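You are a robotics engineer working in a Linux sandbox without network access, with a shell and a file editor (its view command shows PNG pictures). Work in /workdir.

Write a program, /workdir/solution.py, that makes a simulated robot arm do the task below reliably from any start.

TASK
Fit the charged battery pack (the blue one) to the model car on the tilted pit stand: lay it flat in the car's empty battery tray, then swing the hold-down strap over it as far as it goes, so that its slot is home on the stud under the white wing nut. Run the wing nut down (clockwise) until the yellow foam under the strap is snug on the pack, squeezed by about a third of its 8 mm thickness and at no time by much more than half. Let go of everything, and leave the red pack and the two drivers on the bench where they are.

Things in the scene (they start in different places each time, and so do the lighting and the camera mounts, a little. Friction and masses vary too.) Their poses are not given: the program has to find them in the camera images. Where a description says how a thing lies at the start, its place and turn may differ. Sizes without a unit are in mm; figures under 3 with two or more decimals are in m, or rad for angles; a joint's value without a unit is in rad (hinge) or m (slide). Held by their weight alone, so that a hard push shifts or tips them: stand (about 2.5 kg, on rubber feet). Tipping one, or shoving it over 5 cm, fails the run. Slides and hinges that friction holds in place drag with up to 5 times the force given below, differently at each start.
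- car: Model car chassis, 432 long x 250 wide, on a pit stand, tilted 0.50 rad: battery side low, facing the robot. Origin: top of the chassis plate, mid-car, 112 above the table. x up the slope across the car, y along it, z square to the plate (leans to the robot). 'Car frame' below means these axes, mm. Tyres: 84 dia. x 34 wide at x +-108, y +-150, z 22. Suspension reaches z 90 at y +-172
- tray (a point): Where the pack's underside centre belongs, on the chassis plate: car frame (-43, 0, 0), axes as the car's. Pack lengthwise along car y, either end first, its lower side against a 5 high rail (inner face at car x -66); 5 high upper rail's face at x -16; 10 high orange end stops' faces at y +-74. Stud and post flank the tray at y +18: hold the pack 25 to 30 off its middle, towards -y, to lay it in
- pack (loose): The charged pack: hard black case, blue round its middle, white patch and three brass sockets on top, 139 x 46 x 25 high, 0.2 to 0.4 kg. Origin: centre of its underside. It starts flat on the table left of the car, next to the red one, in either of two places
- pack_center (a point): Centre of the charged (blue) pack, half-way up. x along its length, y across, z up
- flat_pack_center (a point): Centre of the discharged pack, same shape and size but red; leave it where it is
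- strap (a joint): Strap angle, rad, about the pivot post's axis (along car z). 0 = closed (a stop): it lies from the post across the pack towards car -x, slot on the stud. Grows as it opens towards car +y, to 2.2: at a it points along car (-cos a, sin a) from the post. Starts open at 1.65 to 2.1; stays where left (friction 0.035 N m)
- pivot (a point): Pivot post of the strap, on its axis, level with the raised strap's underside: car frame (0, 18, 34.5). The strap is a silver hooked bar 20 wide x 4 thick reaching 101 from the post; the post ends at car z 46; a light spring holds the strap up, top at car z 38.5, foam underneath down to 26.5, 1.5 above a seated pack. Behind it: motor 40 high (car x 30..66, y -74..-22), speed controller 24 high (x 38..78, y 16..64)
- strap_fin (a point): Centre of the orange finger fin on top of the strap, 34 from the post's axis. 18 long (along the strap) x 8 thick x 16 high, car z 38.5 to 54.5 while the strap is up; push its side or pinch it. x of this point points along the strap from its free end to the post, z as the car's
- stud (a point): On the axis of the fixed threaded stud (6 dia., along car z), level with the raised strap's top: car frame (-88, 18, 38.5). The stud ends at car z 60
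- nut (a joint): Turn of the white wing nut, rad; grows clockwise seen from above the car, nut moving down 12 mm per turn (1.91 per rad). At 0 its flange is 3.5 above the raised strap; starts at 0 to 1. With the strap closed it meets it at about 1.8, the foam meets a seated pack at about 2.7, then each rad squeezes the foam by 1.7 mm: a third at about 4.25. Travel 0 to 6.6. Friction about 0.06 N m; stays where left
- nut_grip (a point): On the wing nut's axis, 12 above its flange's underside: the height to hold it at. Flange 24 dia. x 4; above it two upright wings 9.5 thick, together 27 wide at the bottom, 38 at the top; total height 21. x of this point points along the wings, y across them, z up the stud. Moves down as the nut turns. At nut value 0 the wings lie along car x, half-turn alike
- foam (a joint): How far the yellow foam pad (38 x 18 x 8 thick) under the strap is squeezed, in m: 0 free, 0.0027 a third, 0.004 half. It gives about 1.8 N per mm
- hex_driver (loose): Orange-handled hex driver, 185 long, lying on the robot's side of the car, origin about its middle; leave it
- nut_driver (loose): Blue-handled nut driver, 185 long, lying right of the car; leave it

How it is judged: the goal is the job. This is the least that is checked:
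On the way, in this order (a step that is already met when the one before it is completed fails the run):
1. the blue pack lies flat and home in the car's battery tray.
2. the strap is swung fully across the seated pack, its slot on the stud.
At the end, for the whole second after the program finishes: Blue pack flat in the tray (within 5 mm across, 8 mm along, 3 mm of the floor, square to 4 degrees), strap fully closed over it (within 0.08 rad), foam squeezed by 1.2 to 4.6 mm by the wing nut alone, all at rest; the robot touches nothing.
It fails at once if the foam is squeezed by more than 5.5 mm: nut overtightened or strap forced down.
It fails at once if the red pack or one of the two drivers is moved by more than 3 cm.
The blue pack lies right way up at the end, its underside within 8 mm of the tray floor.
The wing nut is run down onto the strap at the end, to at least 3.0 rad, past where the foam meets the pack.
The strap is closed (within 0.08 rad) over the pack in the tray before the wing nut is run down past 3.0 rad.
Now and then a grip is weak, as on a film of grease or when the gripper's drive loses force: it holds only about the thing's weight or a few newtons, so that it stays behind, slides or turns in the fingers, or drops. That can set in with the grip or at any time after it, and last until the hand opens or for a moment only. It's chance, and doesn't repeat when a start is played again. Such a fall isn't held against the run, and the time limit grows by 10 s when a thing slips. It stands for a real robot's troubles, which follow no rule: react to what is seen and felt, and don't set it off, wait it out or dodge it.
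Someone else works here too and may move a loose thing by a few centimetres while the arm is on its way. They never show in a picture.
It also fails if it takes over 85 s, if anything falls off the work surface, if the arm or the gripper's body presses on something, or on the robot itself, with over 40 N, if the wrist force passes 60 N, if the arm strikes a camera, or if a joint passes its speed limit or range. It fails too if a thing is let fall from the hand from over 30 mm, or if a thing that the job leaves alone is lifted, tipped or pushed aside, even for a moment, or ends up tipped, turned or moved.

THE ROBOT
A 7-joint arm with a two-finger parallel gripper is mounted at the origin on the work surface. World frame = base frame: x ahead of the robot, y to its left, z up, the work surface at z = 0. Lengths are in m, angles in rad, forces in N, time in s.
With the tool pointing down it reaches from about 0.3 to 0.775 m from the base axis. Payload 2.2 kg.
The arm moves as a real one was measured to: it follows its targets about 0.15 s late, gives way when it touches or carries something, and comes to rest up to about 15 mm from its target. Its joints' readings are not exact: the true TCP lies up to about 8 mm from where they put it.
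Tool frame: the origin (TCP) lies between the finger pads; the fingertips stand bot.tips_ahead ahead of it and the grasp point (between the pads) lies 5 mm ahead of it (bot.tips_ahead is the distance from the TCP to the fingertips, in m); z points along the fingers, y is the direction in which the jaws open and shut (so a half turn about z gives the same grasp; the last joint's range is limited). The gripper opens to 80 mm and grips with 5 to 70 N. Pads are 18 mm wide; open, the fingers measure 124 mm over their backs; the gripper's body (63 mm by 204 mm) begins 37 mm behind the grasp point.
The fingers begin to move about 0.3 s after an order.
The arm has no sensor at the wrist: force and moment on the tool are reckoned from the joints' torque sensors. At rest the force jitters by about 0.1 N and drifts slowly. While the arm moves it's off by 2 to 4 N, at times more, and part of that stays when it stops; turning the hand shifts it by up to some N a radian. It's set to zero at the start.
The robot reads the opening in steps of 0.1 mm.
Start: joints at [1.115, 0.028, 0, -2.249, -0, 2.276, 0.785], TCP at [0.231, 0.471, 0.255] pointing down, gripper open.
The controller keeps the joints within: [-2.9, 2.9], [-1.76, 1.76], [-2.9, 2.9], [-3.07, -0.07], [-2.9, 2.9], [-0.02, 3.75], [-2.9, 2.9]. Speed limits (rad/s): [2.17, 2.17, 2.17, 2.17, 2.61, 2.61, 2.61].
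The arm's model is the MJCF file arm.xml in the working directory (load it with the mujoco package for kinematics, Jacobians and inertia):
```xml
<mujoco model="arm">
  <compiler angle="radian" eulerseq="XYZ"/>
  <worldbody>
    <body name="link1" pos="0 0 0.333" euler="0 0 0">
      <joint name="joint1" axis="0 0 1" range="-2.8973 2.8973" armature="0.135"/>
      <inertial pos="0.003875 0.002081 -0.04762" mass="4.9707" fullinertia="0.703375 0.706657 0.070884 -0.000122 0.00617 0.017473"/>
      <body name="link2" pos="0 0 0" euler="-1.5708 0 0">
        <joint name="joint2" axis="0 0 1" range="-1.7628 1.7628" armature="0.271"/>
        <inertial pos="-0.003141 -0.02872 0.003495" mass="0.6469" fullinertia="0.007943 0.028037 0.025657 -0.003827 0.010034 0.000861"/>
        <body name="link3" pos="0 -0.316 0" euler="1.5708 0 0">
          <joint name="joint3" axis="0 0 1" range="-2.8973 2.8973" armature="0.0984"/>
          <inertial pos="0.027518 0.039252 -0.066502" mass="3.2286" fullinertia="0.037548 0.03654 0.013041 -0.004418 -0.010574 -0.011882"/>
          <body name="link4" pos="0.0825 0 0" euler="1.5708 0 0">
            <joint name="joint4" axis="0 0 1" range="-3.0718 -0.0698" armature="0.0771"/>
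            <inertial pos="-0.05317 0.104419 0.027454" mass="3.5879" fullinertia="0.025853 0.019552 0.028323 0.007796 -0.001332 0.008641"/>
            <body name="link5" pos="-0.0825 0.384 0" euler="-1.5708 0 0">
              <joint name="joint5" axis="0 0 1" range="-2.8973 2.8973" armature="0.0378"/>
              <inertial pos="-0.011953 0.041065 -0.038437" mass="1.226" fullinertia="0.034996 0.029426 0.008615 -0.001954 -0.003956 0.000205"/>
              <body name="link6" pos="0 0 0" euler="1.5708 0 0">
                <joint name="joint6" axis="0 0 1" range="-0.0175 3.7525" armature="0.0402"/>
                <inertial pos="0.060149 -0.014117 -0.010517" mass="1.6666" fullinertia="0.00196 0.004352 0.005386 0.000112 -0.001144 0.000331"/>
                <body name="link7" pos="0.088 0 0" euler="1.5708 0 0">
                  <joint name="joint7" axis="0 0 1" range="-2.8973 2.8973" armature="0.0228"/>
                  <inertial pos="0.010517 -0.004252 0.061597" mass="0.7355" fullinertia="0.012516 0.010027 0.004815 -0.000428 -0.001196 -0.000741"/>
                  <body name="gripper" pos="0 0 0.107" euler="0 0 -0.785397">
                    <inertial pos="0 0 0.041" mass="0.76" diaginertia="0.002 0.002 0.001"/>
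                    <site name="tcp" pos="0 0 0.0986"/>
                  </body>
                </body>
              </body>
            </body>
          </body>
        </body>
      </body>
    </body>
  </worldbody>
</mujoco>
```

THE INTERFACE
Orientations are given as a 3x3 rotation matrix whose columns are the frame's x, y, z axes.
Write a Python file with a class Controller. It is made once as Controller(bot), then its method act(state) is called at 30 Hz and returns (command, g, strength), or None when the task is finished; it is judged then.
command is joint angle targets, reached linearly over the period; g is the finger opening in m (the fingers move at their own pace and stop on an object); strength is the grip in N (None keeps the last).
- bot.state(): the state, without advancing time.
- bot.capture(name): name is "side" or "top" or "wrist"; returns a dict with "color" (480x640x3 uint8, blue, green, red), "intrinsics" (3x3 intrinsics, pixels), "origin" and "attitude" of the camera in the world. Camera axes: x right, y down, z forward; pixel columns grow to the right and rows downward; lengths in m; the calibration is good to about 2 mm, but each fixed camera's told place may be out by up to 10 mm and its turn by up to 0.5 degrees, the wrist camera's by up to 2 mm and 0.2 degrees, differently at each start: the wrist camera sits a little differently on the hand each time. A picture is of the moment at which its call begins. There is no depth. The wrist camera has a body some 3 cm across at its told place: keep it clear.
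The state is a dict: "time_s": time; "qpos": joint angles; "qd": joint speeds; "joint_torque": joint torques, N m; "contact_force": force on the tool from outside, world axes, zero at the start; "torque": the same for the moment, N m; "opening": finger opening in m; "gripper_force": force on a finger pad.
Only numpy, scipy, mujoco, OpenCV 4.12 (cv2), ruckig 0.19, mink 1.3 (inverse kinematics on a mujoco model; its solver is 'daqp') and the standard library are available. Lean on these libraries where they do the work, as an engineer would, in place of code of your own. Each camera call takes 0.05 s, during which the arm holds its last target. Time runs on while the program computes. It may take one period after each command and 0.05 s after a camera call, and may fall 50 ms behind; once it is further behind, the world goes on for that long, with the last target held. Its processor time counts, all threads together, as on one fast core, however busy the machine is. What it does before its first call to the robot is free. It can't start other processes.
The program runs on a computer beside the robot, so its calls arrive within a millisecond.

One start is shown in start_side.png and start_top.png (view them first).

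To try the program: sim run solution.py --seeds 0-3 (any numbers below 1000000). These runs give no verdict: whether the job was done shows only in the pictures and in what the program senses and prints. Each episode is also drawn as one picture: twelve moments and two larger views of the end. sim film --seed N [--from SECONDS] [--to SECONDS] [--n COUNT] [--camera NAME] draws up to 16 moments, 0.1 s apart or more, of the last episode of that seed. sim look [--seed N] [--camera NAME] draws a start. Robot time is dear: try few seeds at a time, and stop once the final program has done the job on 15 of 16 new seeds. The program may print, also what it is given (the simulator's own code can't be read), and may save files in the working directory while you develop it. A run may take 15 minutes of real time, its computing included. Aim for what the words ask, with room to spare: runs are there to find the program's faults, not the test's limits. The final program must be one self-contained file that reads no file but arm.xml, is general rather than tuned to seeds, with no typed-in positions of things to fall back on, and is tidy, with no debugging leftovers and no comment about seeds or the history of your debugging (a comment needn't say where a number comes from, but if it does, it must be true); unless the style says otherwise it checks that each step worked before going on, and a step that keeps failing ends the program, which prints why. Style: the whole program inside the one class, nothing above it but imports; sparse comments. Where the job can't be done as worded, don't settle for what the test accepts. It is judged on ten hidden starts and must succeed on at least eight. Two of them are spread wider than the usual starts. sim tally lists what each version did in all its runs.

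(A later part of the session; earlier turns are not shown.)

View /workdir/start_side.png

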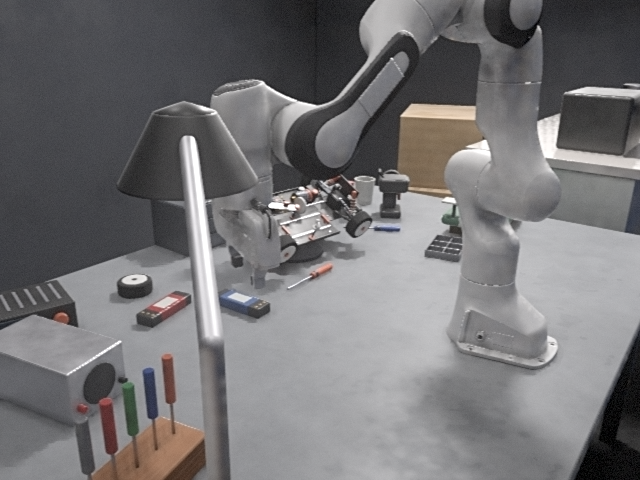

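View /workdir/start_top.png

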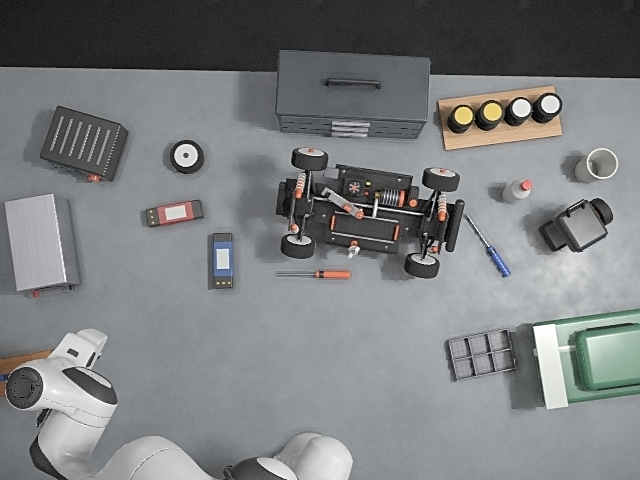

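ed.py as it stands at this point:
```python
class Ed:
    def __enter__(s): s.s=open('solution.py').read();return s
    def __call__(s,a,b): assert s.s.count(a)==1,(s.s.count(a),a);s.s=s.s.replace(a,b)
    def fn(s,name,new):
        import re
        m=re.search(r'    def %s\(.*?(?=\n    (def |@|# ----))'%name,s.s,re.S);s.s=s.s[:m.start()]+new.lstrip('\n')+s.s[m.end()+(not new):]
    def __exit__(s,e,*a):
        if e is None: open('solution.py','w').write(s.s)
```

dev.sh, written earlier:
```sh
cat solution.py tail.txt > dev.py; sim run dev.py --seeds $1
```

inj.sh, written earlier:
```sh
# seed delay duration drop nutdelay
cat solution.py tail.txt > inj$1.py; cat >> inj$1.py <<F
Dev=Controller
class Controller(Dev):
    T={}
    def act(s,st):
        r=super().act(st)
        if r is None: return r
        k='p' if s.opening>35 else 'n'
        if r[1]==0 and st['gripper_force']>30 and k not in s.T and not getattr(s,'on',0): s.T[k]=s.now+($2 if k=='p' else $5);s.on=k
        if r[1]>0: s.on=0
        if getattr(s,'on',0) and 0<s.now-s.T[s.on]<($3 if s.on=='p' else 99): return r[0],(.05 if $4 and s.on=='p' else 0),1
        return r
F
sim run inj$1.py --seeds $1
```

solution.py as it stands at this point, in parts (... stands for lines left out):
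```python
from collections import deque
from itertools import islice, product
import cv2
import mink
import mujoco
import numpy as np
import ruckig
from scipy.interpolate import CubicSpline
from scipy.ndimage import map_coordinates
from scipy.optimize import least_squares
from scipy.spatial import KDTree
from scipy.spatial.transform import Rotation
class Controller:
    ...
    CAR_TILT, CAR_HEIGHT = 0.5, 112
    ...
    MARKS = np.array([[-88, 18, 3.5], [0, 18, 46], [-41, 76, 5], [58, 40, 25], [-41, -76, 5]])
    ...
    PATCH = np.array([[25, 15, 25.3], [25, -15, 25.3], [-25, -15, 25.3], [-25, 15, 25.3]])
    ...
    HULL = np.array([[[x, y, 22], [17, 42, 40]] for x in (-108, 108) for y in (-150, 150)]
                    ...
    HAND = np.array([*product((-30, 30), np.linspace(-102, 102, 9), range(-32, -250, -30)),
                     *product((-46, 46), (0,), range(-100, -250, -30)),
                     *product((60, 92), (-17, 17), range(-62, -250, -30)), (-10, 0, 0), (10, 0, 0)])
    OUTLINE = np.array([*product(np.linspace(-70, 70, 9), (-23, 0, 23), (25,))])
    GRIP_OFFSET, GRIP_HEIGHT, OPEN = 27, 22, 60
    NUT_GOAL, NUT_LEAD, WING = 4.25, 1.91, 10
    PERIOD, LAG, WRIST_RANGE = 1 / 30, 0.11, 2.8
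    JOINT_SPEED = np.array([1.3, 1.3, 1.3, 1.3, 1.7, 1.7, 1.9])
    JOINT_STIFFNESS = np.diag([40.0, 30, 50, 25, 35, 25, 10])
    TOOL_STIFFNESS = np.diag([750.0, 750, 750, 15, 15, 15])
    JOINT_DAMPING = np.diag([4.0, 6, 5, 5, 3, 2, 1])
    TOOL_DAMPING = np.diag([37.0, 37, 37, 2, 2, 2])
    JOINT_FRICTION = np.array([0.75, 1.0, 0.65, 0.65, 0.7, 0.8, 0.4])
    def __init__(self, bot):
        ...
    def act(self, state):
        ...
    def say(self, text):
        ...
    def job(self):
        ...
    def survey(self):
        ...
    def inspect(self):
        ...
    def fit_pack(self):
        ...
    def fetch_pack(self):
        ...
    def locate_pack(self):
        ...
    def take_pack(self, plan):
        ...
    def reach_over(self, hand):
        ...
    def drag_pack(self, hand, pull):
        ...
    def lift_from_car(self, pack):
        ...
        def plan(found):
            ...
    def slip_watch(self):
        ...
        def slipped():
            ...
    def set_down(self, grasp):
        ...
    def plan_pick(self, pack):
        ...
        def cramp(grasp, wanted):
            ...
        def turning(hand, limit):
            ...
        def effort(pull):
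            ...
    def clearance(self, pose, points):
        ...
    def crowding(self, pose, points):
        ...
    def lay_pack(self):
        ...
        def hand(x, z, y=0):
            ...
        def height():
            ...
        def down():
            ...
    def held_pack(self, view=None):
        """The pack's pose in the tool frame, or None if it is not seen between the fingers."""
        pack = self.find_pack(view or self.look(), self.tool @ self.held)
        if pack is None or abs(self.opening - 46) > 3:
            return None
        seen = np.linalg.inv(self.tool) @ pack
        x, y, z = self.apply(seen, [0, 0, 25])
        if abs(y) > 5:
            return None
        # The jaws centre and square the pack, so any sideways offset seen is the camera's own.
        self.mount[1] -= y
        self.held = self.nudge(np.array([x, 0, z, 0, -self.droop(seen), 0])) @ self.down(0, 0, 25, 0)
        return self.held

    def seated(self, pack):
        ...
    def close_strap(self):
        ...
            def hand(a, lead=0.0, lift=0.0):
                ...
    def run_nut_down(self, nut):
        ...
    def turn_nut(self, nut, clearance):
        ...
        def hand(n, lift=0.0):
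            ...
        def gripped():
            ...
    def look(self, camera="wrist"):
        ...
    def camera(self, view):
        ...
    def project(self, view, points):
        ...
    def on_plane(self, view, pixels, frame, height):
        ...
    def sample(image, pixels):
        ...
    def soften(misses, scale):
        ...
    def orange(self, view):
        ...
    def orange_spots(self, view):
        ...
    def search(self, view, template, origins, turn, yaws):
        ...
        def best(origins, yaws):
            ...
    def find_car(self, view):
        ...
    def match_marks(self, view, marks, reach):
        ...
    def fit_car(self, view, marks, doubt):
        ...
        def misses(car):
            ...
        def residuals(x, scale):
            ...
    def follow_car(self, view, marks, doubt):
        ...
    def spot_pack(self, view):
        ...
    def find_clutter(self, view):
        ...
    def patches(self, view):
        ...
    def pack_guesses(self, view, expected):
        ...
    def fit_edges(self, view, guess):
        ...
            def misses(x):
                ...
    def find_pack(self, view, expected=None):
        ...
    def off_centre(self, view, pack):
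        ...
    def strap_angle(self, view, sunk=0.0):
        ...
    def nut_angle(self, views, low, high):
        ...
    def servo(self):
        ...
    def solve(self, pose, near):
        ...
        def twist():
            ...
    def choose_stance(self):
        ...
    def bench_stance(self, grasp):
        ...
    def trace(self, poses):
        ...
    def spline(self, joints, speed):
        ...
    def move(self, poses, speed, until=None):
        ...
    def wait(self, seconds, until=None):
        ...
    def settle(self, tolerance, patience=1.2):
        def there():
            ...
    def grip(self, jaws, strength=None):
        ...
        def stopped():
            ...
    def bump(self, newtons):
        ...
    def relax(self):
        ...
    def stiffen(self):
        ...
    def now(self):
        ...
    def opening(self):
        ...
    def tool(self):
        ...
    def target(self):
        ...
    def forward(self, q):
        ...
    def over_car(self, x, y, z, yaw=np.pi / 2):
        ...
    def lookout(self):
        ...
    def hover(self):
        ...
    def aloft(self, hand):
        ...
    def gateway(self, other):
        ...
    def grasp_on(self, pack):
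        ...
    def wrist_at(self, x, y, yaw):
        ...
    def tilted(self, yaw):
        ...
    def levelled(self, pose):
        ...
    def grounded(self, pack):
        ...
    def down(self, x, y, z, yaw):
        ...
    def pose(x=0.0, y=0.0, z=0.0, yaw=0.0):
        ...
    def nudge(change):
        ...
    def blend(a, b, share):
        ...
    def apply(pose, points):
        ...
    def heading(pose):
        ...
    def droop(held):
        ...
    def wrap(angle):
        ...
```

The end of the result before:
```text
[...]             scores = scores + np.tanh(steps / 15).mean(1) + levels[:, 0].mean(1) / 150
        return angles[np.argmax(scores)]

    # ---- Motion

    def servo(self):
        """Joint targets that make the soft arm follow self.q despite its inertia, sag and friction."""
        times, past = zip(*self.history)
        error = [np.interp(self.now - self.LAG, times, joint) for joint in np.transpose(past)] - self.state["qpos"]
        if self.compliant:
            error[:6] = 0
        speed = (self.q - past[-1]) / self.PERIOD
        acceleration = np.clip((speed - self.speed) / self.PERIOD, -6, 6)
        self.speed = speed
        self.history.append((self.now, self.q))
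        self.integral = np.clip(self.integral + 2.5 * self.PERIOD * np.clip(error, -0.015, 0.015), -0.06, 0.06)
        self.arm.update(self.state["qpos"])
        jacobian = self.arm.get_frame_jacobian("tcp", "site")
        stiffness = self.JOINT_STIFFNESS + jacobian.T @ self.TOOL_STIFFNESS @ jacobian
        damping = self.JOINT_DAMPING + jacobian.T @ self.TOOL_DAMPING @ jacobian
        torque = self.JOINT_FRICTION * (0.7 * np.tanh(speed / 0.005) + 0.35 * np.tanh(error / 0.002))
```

```bash
cd /workdir; python - <<'E'
from ed import Ed
with Ed() as r:
    r.fn('run_nut_down','''
    def run_nut_down(self, nut):
        gripped = True
        for _ in range(5):
            gripped, felt = yield from self.turn_nut(nut, wary=not gripped)
            view = yield from self.inspect()
            seen = self.nut_angle([view], max(felt - 0.8, nut - 0.4), felt + 0.3)
            self.say(f"nut at {felt:.2f} rad by the hand, {seen:.2f} rad in the picture")
            # Jaws shut flat on the wings fix the angle more surely than a picture does.
            nut = felt if gripped else seen
            if gripped and abs(nut - self.NUT_GOAL) < 0.2:
                strap = self.strap_angle(view, sunk=self.NUT_LEAD * nut - 3.5)
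                if strap > 0.07:
                    raise RuntimeError("the strap has come open under the nut")
                return
        raise RuntimeError("the wing nut does not run down")
''')
    r("def turn_nut(self, nut, clearance):","def turn_nut(self, nut, wary):")
    r("        self.jaws = 19\n","        self.jaws, clearance = (30, 4) if wary else (19, 2.5)\n")
    r("""            as_expected = expected is not None and np.linalg.norm((fitted - expected)[:3, 3]) < 10
""","""            as_expected = expected is not None and np.linalg.norm((fitted - expected)[:3, 3]) < 10
            if as_expected and np.linalg.norm((fitted - guess)[:3, 3]) < 3:
                share += 0.2  # fewer edges will do, as under glare, if they are just where they should be
""")
    r("""            pack = self.find_pack((yield from self.inspect()), self.car @ self.pose(-43, yaw=np.pi / 2))
""","""            view = yield from self.inspect()
            home = self.car @ self.pose(-43, yaw=np.pi / 2)
            pack = self.find_pack(view, home)
            if pack is None and holding:
                yield from self.move([self.over_car(-20, -40, 115)], 250)
                yield from self.settle(2)
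                pack = self.find_pack(self.look(), home)
""")
    r("angle = self.strap_angle(self.look())","angle = self.strap_angle((yield from self.inspect()))")
    r("""            if not (yield from self.move(route, 350, self.slip_watch() if holding else None)):
                return holding
            yield from self.wait(0.3)
""","""            stopped = yield from self.move(route, 350, self.slip_watch() if holding else None)
            yield from self.settle(2.5, 0.4)
            if not (stopped or holding and self.slipped()):
                return holding
""")
    r.fn('slip_watch','''
    def slipped(self, view=None):
        held = self.held_pack(view)
        return held is None or abs(self.droop(held)) > 0.28

    def slip_watch(self):
        """A test for the pack having dropped or turned, with a picture every 0.4 s."""
        due = self.now + 0.4

        def test():
            nonlocal due
            if self.now < due:
                return self.opening < 43
            due = self.now + 0.4
            return self.slipped()

        return test
''')
    a=r.s.index("        for low, tolerance in");b=r.s.index("        self.follow_car(view, self.MARKS[:2]")
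    r(r.s[a:b],'''        held = self.held
        yield from self.move([hand(-41, 70), hand(-41, 16)], 110, self.bump(15))
        yield from self.settle(1.5)
        view = self.look()
        if self.opening < 40:
            self.say("the pack has dropped")
            return
        if self.slipped(view):
            self.say("the pack droops; letting the tray level it")
            pivot = self.nudge(np.array([0, 0, 5, 0, self.droop(self.held), 0])) @ self.pose(z=-5)
            self.held, self.strength = pivot @ self.held, 15
        held = self.held
''')
    r("""        yield from self.move([self.target @ self.pose(z=-65), self.hover()], 130)
""","""        yield from self.move([self.target @ self.pose(z=-65), self.hover()], 130)
        yield from self.settle(2.5, 0.4)
""")
    r.fn('plan_pick','''
    def plan_pick(self, pack):
        """A grasp for the pack and None, or where to press on it and how to slide it into the open."""
        def roomy(grasp):
            from_car, crowding = self.room(grasp)
            return from_car > (9 if self.turning(grasp) < 0.3 else 15) and crowding < 12

        grasps = [self.grasp_on(pack @ self.pose(yaw=yaw)) for yaw in (0, np.pi)]
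        grasps = [grasp for grasp in grasps if np.isfinite(self.turning(grasp))]
        if any(map(roomy, grasps)):
            return min(filter(roomy, grasps), key=lambda grasp: self.turning(grasp) + self.room(grasp)[1] / 2), None
        hand = self.plan_press(pack)
        return hand, self.plan_pull(pack, hand, grasps)

    def plan_press(self, pack):
        options = []
        for along, yaw, lean in product((-52, -30, 0, 30, 52), np.arange(16) * np.pi / 8, (0.0, 0.3, 0.55)):
            tip = pack @ self.down(along, 0, 25 + 9 * np.sin(lean), yaw)
            hand = tip @ self.nudge(np.array([0, 0, 0, 0, -lean, 0])) @ self.pose(z=-self.tips)
            out_of_view = abs(along * np.sin(yaw)) > 45
            awkwardness = self.turning(hand, lean) + 8 * lean + abs(along) / 20 + 5 * out_of_view
            options.append((awkwardness + max(0, 25 - self.clearance(hand, self.HAND)), hand))
        hand = min(options, key=lambda option: option[0])[1]
        if self.clearance(hand, self.HAND) < 4:
            raise RuntimeError("the hand cannot get at the pack without striking the car")
        return hand

    def plan_pull(self, pack, hand, grasps):
        def cramp(grasp):
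            from_car, crowding = self.room(grasp)
            return 6 * max(0, 36 - from_car) + 4 * crowding

        def effort(pull):
            steps = [self.pose(*(share * pull[:3, 3])) for share in (0.25, 0.5, 0.75, 1)]
            return (np.linalg.norm(pull[:3, 3]) + min(cramp(pull @ grasp) for grasp in grasps)
                    + 15 * max(self.crowding(step @ pack, self.OUTLINE) for step in steps)
                    + 15 * max(0, 20 - min(self.clearance(step @ hand, self.HAND) for step in steps[::3]))
                    + 15 * max(0, abs(np.hypot(*(pull @ pack)[:2, 3]) - 560) - 200))

        ways = product((25, 45, 65, 90, 120, 150), np.arange(20) * np.pi / 10)
        return min((self.pose(length * np.cos(way), length * np.sin(way)) for length, way in ways), key=effort)

    def turning(self, hand, margin=0.0):
        """How far the last joint has to turn for a pose on the bench; infinite if it cannot."""
        wrist = self.bench_stance(hand)[6]
        return abs(wrist - self.q[6]) if abs(wrist) < 2.7 - margin else np.inf

    def room(self, grasp):
        """The clearance of the hand and the lifted pack from the car, and the crowding of the fingers."""
        lifted = [self.OUTLINE[::2] + [self.GRIP_OFFSET, 0, -z] for z in range(25, 250, 45)]
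        fingers = [*product((-9, 9), (-42, -30, 30, 42), (0,))]
        return self.clearance(grasp, np.vstack([self.HAND, *lifted])), self.crowding(grasp, fingers)
''')
    r("""        def best(origins, yaws):
            scores = np.array([sum(
                weight * self.sample(image, self.project(view, origins[:, None] + self.apply(turn(yaw), points))).mean(1)
                for image, points, weight in template) for yaw in yaws])
""","""        def term(origins, yaw, image, points, weight):
            pixels = self.project(view, origins[:, None] + self.apply(turn(yaw), points))
            return weight * self.sample(image, pixels).mean(1)

        def best(origins, yaws):
            scores = np.array([sum(term(origins, yaw, *part) for part in template) for yaw in yaws])
""")
    a=r.s.index("        template = [(np.clip(2 - 2.2");b=r.s.index("        origins = np.array([*product(range(300")
    r(r.s[a:b],"""        treads = [(x - 4, y + d, 58) for x, y in wheels for d in (-28, 0, 28)]
        hubs = [(x + 17, y + d, 32) for x, y in wheels for d in (-16, 16)]
        dark, bright = np.clip(2 - 2.2 * shade, 0, 1), np.clip(2 * shade - 1.2, 0, 1)
        template = [(dark, treads, 0.35), (bright, hubs, 0.25), (orange, parts, 0.4)]
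""")
    r("""        self.mount = np.zeros(3)
""","""        self.mount, self.top_error = np.zeros(3), np.zeros(3)  # corrections to the cameras' told places
""");r("        self.top_error = np.zeros(3)\n","")
    r("Poses are 4x4 matrices and lengths are in mm. Steps","Poses are 4x4 matrices with lengths in mm. Steps")
    r("    JOINT_STIFFNESS =","    # A model of the arm's softness, in SI units.\n    JOINT_STIFFNESS =")
E
awk 'length>120' solution.py; bash dev.sh 15; bash inj.sh 24 4.3 0.5 0 99; bash inj.sh 25 0.25 0.3 1 99
```

```text
seed 15: ran (56.28 s, 0.56 s of it while the program computed)
  peaks (forces smoothed over 0.04 s; joint_speed as a share of its limit): {'wrist_N': 17.31, 'joint_speed': 0.78}
  printed:
    tag 36640
      2.4 s    fit True [ 2.77 -6.65 -0.35] yaw -0.20 miss [0.2 0.2 0.5 0.4 0.9] q [ 0.  -0.1 -0.1 -2.7 -1.2  3.1  0.5]
      3.2 s  car at [541.  -3. 113.] mm, nut at 0.57 rad
      6.0 s  the pack is hemmed in; drawing it out by 90 mm
     16.5 s    held [27.41  0.   -2.42] droop 0.02 open 45.6 gf 70
     27.6 s  pack lies [ 0.2  0.9 -0.6] mm from home, tilted 0.00 rad
     38.0 s    fit True [ 1.05 -1.71 -1.8 ] yaw -0.20 miss [0.9 1.6 0.8]
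     38.0 s  strap at 0.014 rad
     46.9 s    fit True [-0.93  1.38  1.62] yaw -0.20 miss [0.2 0.4 0.1]
     46.9 s  nut at 2.97 rad by the hand, 2.93 rad in the picture
     54.9 s    fit True [ 1.11 -0.95 -1.73] yaw -0.20 miss [0.9 1.1 0.5]
     54.9 s  nut at 4.25 rad by the hand, 4.27 rad in the picture
     54.9 s  done
seed 15 drawn, picture: /workdir/pics/film_40_15.png
1 run
seed 24: ran (50.75 s, 0.3 s of it while the program computed)
  peaks (forces smoothed over 0.04 s; joint_speed as a share of its limit): {'wrist_N': 8.54, 'joint_speed': 0.74}; upsets: ['pack was moved 35 mm at 5.2 s']
  printed:
    tag 37692
      2.7 s    fit True [  8.89 -14.75  -5.15] yaw -0.02 miss [0.3 0.5 0.5 0.4 1.4] q [-0.9  0.2  0.6 -2.4 -0.1  3.1 -0.9]
      3.9 s  car at [ 666. -151.  112.] mm, nut at 0.57 rad
      9.9 s    held [28.53  0.   -2.73] droop 0.01 open 45.6 gf 70
     11.1 s  the pack has dropped
     19.1 s    held [28.28  0.    4.16] droop 0.15 open 45.8 gf 33
     28.6 s  pack lies [ 0.2 -0.5  0.2] mm from home, tilted 0.01 rad
     38.8 s  strap at -0.005 rad
     49.4 s  nut at 4.25 rad by the hand, 4.23 rad in the picture
     49.4 s  done
seed 24 drawn, picture: /workdir/pics/film_41_24.png
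1 run
seed 25: ran (59.13 s, 0.72 s of it while the program computed)
  peaks (forces smoothed over 0.04 s; joint_speed as a share of its limit): {'wrist_N': 18.74, 'joint_speed': 0.77}
  printed:
    tag 36316
      2.7 s    fit True [ 8.83  1.35 -4.26] yaw -0.08 miss [0.3 0.2 0.6 0.6 0.8] q [ 0.2 -0.2 -0.6 -2.9 -0.6  3.3 -0.5]
      3.4 s  car at [ 518. -104.  113.] mm, nut at -0.03 rad
      9.9 s    held [27.89  0.   -3.03] droop 0.02 open 45.6 gf 70
     10.3 s    held [28.76  0.    0.96] droop 0.14 open 45.9 gf 5
     10.7 s    held [ 12.82   0.   128.63] droop 0.02 open 48.8 gf 0
     11.4 s  the pack has dropped
     12.7 s  the pack is hemmed in; drawing it out by 25 mm
     27.8 s    fit True [ 2.35 -1.11  0.44] yaw -0.08 miss [0.2 0.3]
     34.2 s    fit True [-2.54  1.02 -0.45] yaw -0.08 miss [0.4 0.2 0.4]
     34.2 s  pack lies [ 0.2 -0.8 -0.3] mm from home, tilted 0.00 rad
     46.5 s  strap at -0.000 rad
     57.7 s  nut at 4.25 rad by the hand, 4.25 rad in the picture
     57.7 s  done
seed 25 drawn, picture: /workdir/pics/film_42_25.png
1 run
```

```bash
cd /workdir; sed -i 's/if abs(y) > 5:/if abs(y) > 5 or z > 70:/' solution.py; sim run solution.py --seeds 1000-1015 2>&1 | tee final.log
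```

```text
seed 1000: ran (44.82 s, 0.35 s of it while the program computed)
  peaks (forces smoothed over 0.04 s; joint_speed as a share of its limit): {'wrist_N': 10.04, 'joint_speed': 0.78}; upsets: ['pack was moved 30 mm at 0.8 s']
  printed:
      4.4 s  car at [ 563. -148.  114.] mm, nut at 0.53 rad
     21.1 s  pack lies [ 0.1 -1.2 -0.3] mm from home, tilted 0.01 rad
     32.5 s  strap at -0.002 rad
     43.5 s  nut at 4.25 rad by the hand, 4.21 rad in the picture
     43.5 s  done
seed 1001: ran (46.38 s, 0.31 s of it while the program computed)
  peaks (forces smoothed over 0.04 s; joint_speed as a share of its limit): {'wrist_N': 9.84, 'joint_speed': 0.78}; upsets: ['pack was moved 31 mm at 5.7 s']
  printed:
      3.7 s  car at [ 549. -191.  114.] mm, nut at 0.03 rad
     22.7 s  pack lies [ 0.2 -1.7 -0.6] mm from home, tilted 0.01 rad
     33.8 s  strap at -0.006 rad
     45.0 s  nut at 4.24 rad by the hand, 4.28 rad in the picture
     45.0 s  done
seed 1002: ran (50.18 s, 0.6 s of it while the program computed)
  peaks (forces smoothed over 0.04 s; joint_speed as a share of its limit): {'wrist_N': 16.0, 'joint_speed': 0.76}
  printed:
      3.6 s  car at [588. -59. 115.] mm, nut at 0.33 rad
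      5.8 s  the pack is hemmed in; drawing it out by 65 mm
     27.9 s  pack lies [ 0.2  0.1 -0.3] mm from home, tilted 0.01 rad
     37.9 s  strap at 0.001 rad
     48.8 s  nut at 4.25 rad by the hand, 4.25 rad in the picture
     48.8 s  done
seed 1003: ran (45.86 s, 0.36 s of it while the program computed)
  peaks (forces smoothed over 0.04 s; joint_speed as a share of its limit): {'wrist_N': 9.7, 'joint_speed': 0.78}; upsets: ['pack was moved 34 mm at 5.7 s']
  printed:
      4.3 s  car at [ 540. -146.  113.] mm, nut at 0.77 rad
     21.9 s  pack lies [ 0.1 -0.8  0.4] mm from home, tilted 0.01 rad
     33.9 s  strap at -0.000 rad
     44.5 s  nut at 4.24 rad by the hand, 4.22 rad in the picture
     44.5 s  done
seed 1004: ran (52.75 s, 0.65 s of it while the program computed)
  peaks (forces smoothed over 0.04 s; joint_speed as a share of its limit): {'wrist_N': 14.04, 'joint_speed': 0.79}; upsets: ['pack was moved 32 mm at 5.3 s']
  printed:
      3.8 s  car at [ 598. -105.  115.] mm, nut at 0.57 rad
      7.2 s  the pack is hemmed in; drawing it out by 90 mm
     29.4 s  pack lies [ 0.  -0.1  2. ] mm from home, tilted 0.01 rad
     40.9 s  strap at -0.002 rad
     51.4 s  nut at 4.24 rad by the hand, 4.26 rad in the picture
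     51.4 s  done
seed 1005: ran (53.35 s, 0.32 s of it while the program computed)
  peaks (forces smoothed over 0.04 s; joint_speed as a share of its limit): {'wrist_N': 9.18, 'joint_speed': 0.77}
  printed:
      4.1 s  car at [ 563. -120.  114.] mm, nut at 0.85 rad
     22.3 s  pack lies [ 0.2 -0.9  0. ] mm from home, tilted 0.01 rad
     34.2 s  strap at -0.011 rad
     44.5 s  nut at 3.88 rad by the hand, 3.88 rad in the picture
     52.0 s  nut at 4.25 rad by the hand, 4.20 rad in the picture
     52.0 s  done
seed 1006: ran (48.92 s, 0.55 s of it while the program computed)
  peaks (forces smoothed over 0.04 s; joint_speed as a share of its limit): {'wrist_N': 18.12, 'joint_speed': 0.79}; upsets: ['pack was moved 27 mm at 4.3 s']
  printed:
      3.0 s  car at [551.  48. 111.] mm, nut at 0.77 rad
      5.5 s  the pack is hemmed in; drawing it out by 45 mm
     26.8 s  pack lies [ 0.3  0.3 -0.1] mm from home, tilted 0.01 rad
     37.0 s  strap at -0.000 rad
     47.6 s  nut at 4.26 rad by the hand, 4.28 rad in the picture
     47.6 s  done
seed 1007: ran (40.75 s, 0.28 s of it while the program computed)
  peaks (forces smoothed over 0.04 s; joint_speed as a share of its limit): {'wrist_N': 9.13, 'joint_speed': 0.81}; upsets: ['pack was moved 19 mm at 1.3 s']
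  printed:
      3.3 s  car at [687.  12. 113.] mm, nut at 0.59 rad
     19.1 s  pack lies [ 0.3 -0.1 -0.2] mm from home, tilted 0.01 rad
     28.9 s  strap at 0.002 rad
     39.4 s  nut at 4.24 rad by the hand, 4.24 rad in the picture
     39.4 s  done
seed 1008: ran (42.23 s, 0.29 s of it while the program computed)
  peaks (forces smoothed over 0.04 s; joint_speed as a share of its limit): {'wrist_N': 12.0, 'joint_speed': 0.8}; upsets: ['pack was moved 19 mm at 1.2 s']
  printed:
      3.4 s  car at [622.  11. 114.] mm, nut at 1.03 rad
     20.8 s  pack lies [0.1 0.  2.4] mm from home, tilted 0.01 rad
     30.8 s  strap at 0.004 rad
     40.9 s  nut at 4.24 rad by the hand, 4.22 rad in the picture
     40.9 s  done
seed 1009: ran (44.08 s, 0.33 s of it while the program computed)
  peaks (forces smoothed over 0.04 s; joint_speed as a share of its limit): {'wrist_N': 8.57, 'joint_speed': 0.78}; upsets: ['pack was moved 32 mm at 1.3 s']
  printed:
      3.8 s  car at [ 583. -113.  113.] mm, nut at 0.85 rad
     21.0 s  pack lies [ 0.2 -0.2  0.3] mm from home, tilted 0.01 rad
     32.4 s  strap at 0.000 rad
     42.7 s  nut at 4.24 rad by the hand, 4.20 rad in the picture
     42.7 s  done
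seed 1010: ran (41.38 s, 0.31 s of it while the program computed)
  peaks (forces smoothed over 0.04 s; joint_speed as a share of its limit): {'wrist_N': 8.86, 'joint_speed': 0.75}
  printed:
      3.1 s  car at [687.  33. 113.] mm, nut at 0.81 rad
     19.6 s  pack lies [ 0.4 -0.3  0.1] mm from home, tilted 0.01 rad
     29.7 s  strap at -0.001 rad
     40.0 s  nut at 4.24 rad by the hand, 4.22 rad in the picture
     40.0 s  done
seed 1011: ran (47.69 s, 0.33 s of it while the program computed)
  peaks (forces smoothed over 0.04 s; joint_speed as a share of its limit): {'wrist_N': 10.78, 'joint_speed': 0.78}; upsets: ['pack was moved 32 mm at 6.1 s']
  printed:
      4.3 s  car at [ 543. -159.  114.] mm, nut at 0.07 rad
     23.0 s  pack lies [ 0.3 -0.5  1.4] mm from home, tilted 0.01 rad
     35.1 s  strap at 0.005 rad
     46.4 s  giving up: a place on the way is out of reach
seed 1012: ran (45.04 s, 0.28 s of it while the program computed)
  peaks (forces smoothed over 0.04 s; joint_speed as a share of its limit): {'wrist_N': 9.61, 'joint_speed': 0.77}
  printed:
      3.8 s  car at [ 526. -156.  113.] mm, nut at 0.43 rad
     21.5 s  pack lies [ 0.2 -0.2  2.2] mm from home, tilted 0.01 rad
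     33.0 s  strap at 0.003 rad
     43.7 s  nut at 4.24 rad by the hand, 4.24 rad in the picture
     43.7 s  done
seed 1013: ran (42.97 s, 0.32 s of it while the program computed)
  peaks (forces smoothed over 0.04 s; joint_speed as a share of its limit): {'wrist_N': 10.24, 'joint_speed': 0.77}; upsets: ['pack was moved 30 mm at 4.9 s']
  printed:
      3.3 s  car at [ 655. -123.  113.] mm, nut at 0.69 rad
     21.6 s  pack lies [ 0.3 -1.1 -0.7] mm from home, tilted 0.01 rad
     31.2 s  strap at -0.003 rad
     41.6 s  nut at 4.24 rad by the hand, 4.24 rad in the picture
     41.6 s  done
seed 1014: ran (67.96 s, 0.62 s of it while the program computed)
  peaks (forces smoothed over 0.04 s; joint_speed as a share of its limit): {'wrist_N': 15.5, 'joint_speed': 0.8}
  printed:
      4.2 s  car at [576.  24. 115.] mm, nut at 0.51 rad
      6.5 s  the pack is hemmed in; drawing it out by 25 mm
     20.3 s  the pack has dropped
     37.3 s  pack lies [ 0.2 -1.3  1.8] mm from home, tilted 0.01 rad
     48.8 s  strap at 0.003 rad
     59.0 s  nut at 3.69 rad by the hand, 3.65 rad in the picture
     66.6 s  nut at 4.25 rad by the hand, 4.19 rad in the picture
     66.6 s  done
seed 1015: ran (42.72 s, 0.32 s of it while the program computed)
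  peaks (forces smoothed over 0.04 s; joint_speed as a share of its limit): {'wrist_N': 10.39, 'joint_speed': 0.76}; upsets: ['pack was moved 29 mm at 0.8 s']
  printed:
      3.2 s  car at [606.  24. 114.] mm, nut at 0.03 rad
     20.5 s  pack lies [ 0.3  0.2 -0.7] mm from home, tilted 0.01 rad
     30.3 s  strap at -0.001 rad
     41.4 s  nut at 4.17 rad by the hand, 4.13 rad in the picture
     41.4 s  done
seed 1000 drawn, picture: /workdir/pics/film_58_1000.png
seed 1001 drawn, picture: /workdir/pics/film_58_1001.png
seed 1002 drawn, picture: /workdir/pics/film_58_1002.png
seed 1003 drawn, picture: /workdir/pics/film_58_1003.png
seed 1004 drawn, picture: /workdir/pics/film_58_1004.png
seed 1005 drawn, picture: /workdir/pics/film_58_1005.png
seed 1006 drawn, picture: /workdir/pics/film_58_1006.png
seed 1007 drawn, picture: /workdir/pics/film_58_1007.png
seed 1008 drawn, picture: /workdir/pics/film_58_1008.png
seed 1009 drawn, picture: /workdir/pics/film_58_1009.png
seed 1010 drawn, picture: /workdir/pics/film_58_1010.png
seed 1011 drawn, picture: /workdir/pics/film_58_1011.png
seed 1012 drawn, picture: /workdir/pics/film_58_1012.png
seed 1013 drawn, picture: /workdir/pics/film_58_1013.png
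seed 1014 drawn, picture: /workdir/pics/film_58_1014.png
seed 1015 drawn, picture: /workdir/pics/film_58_1015.png
16 run
```

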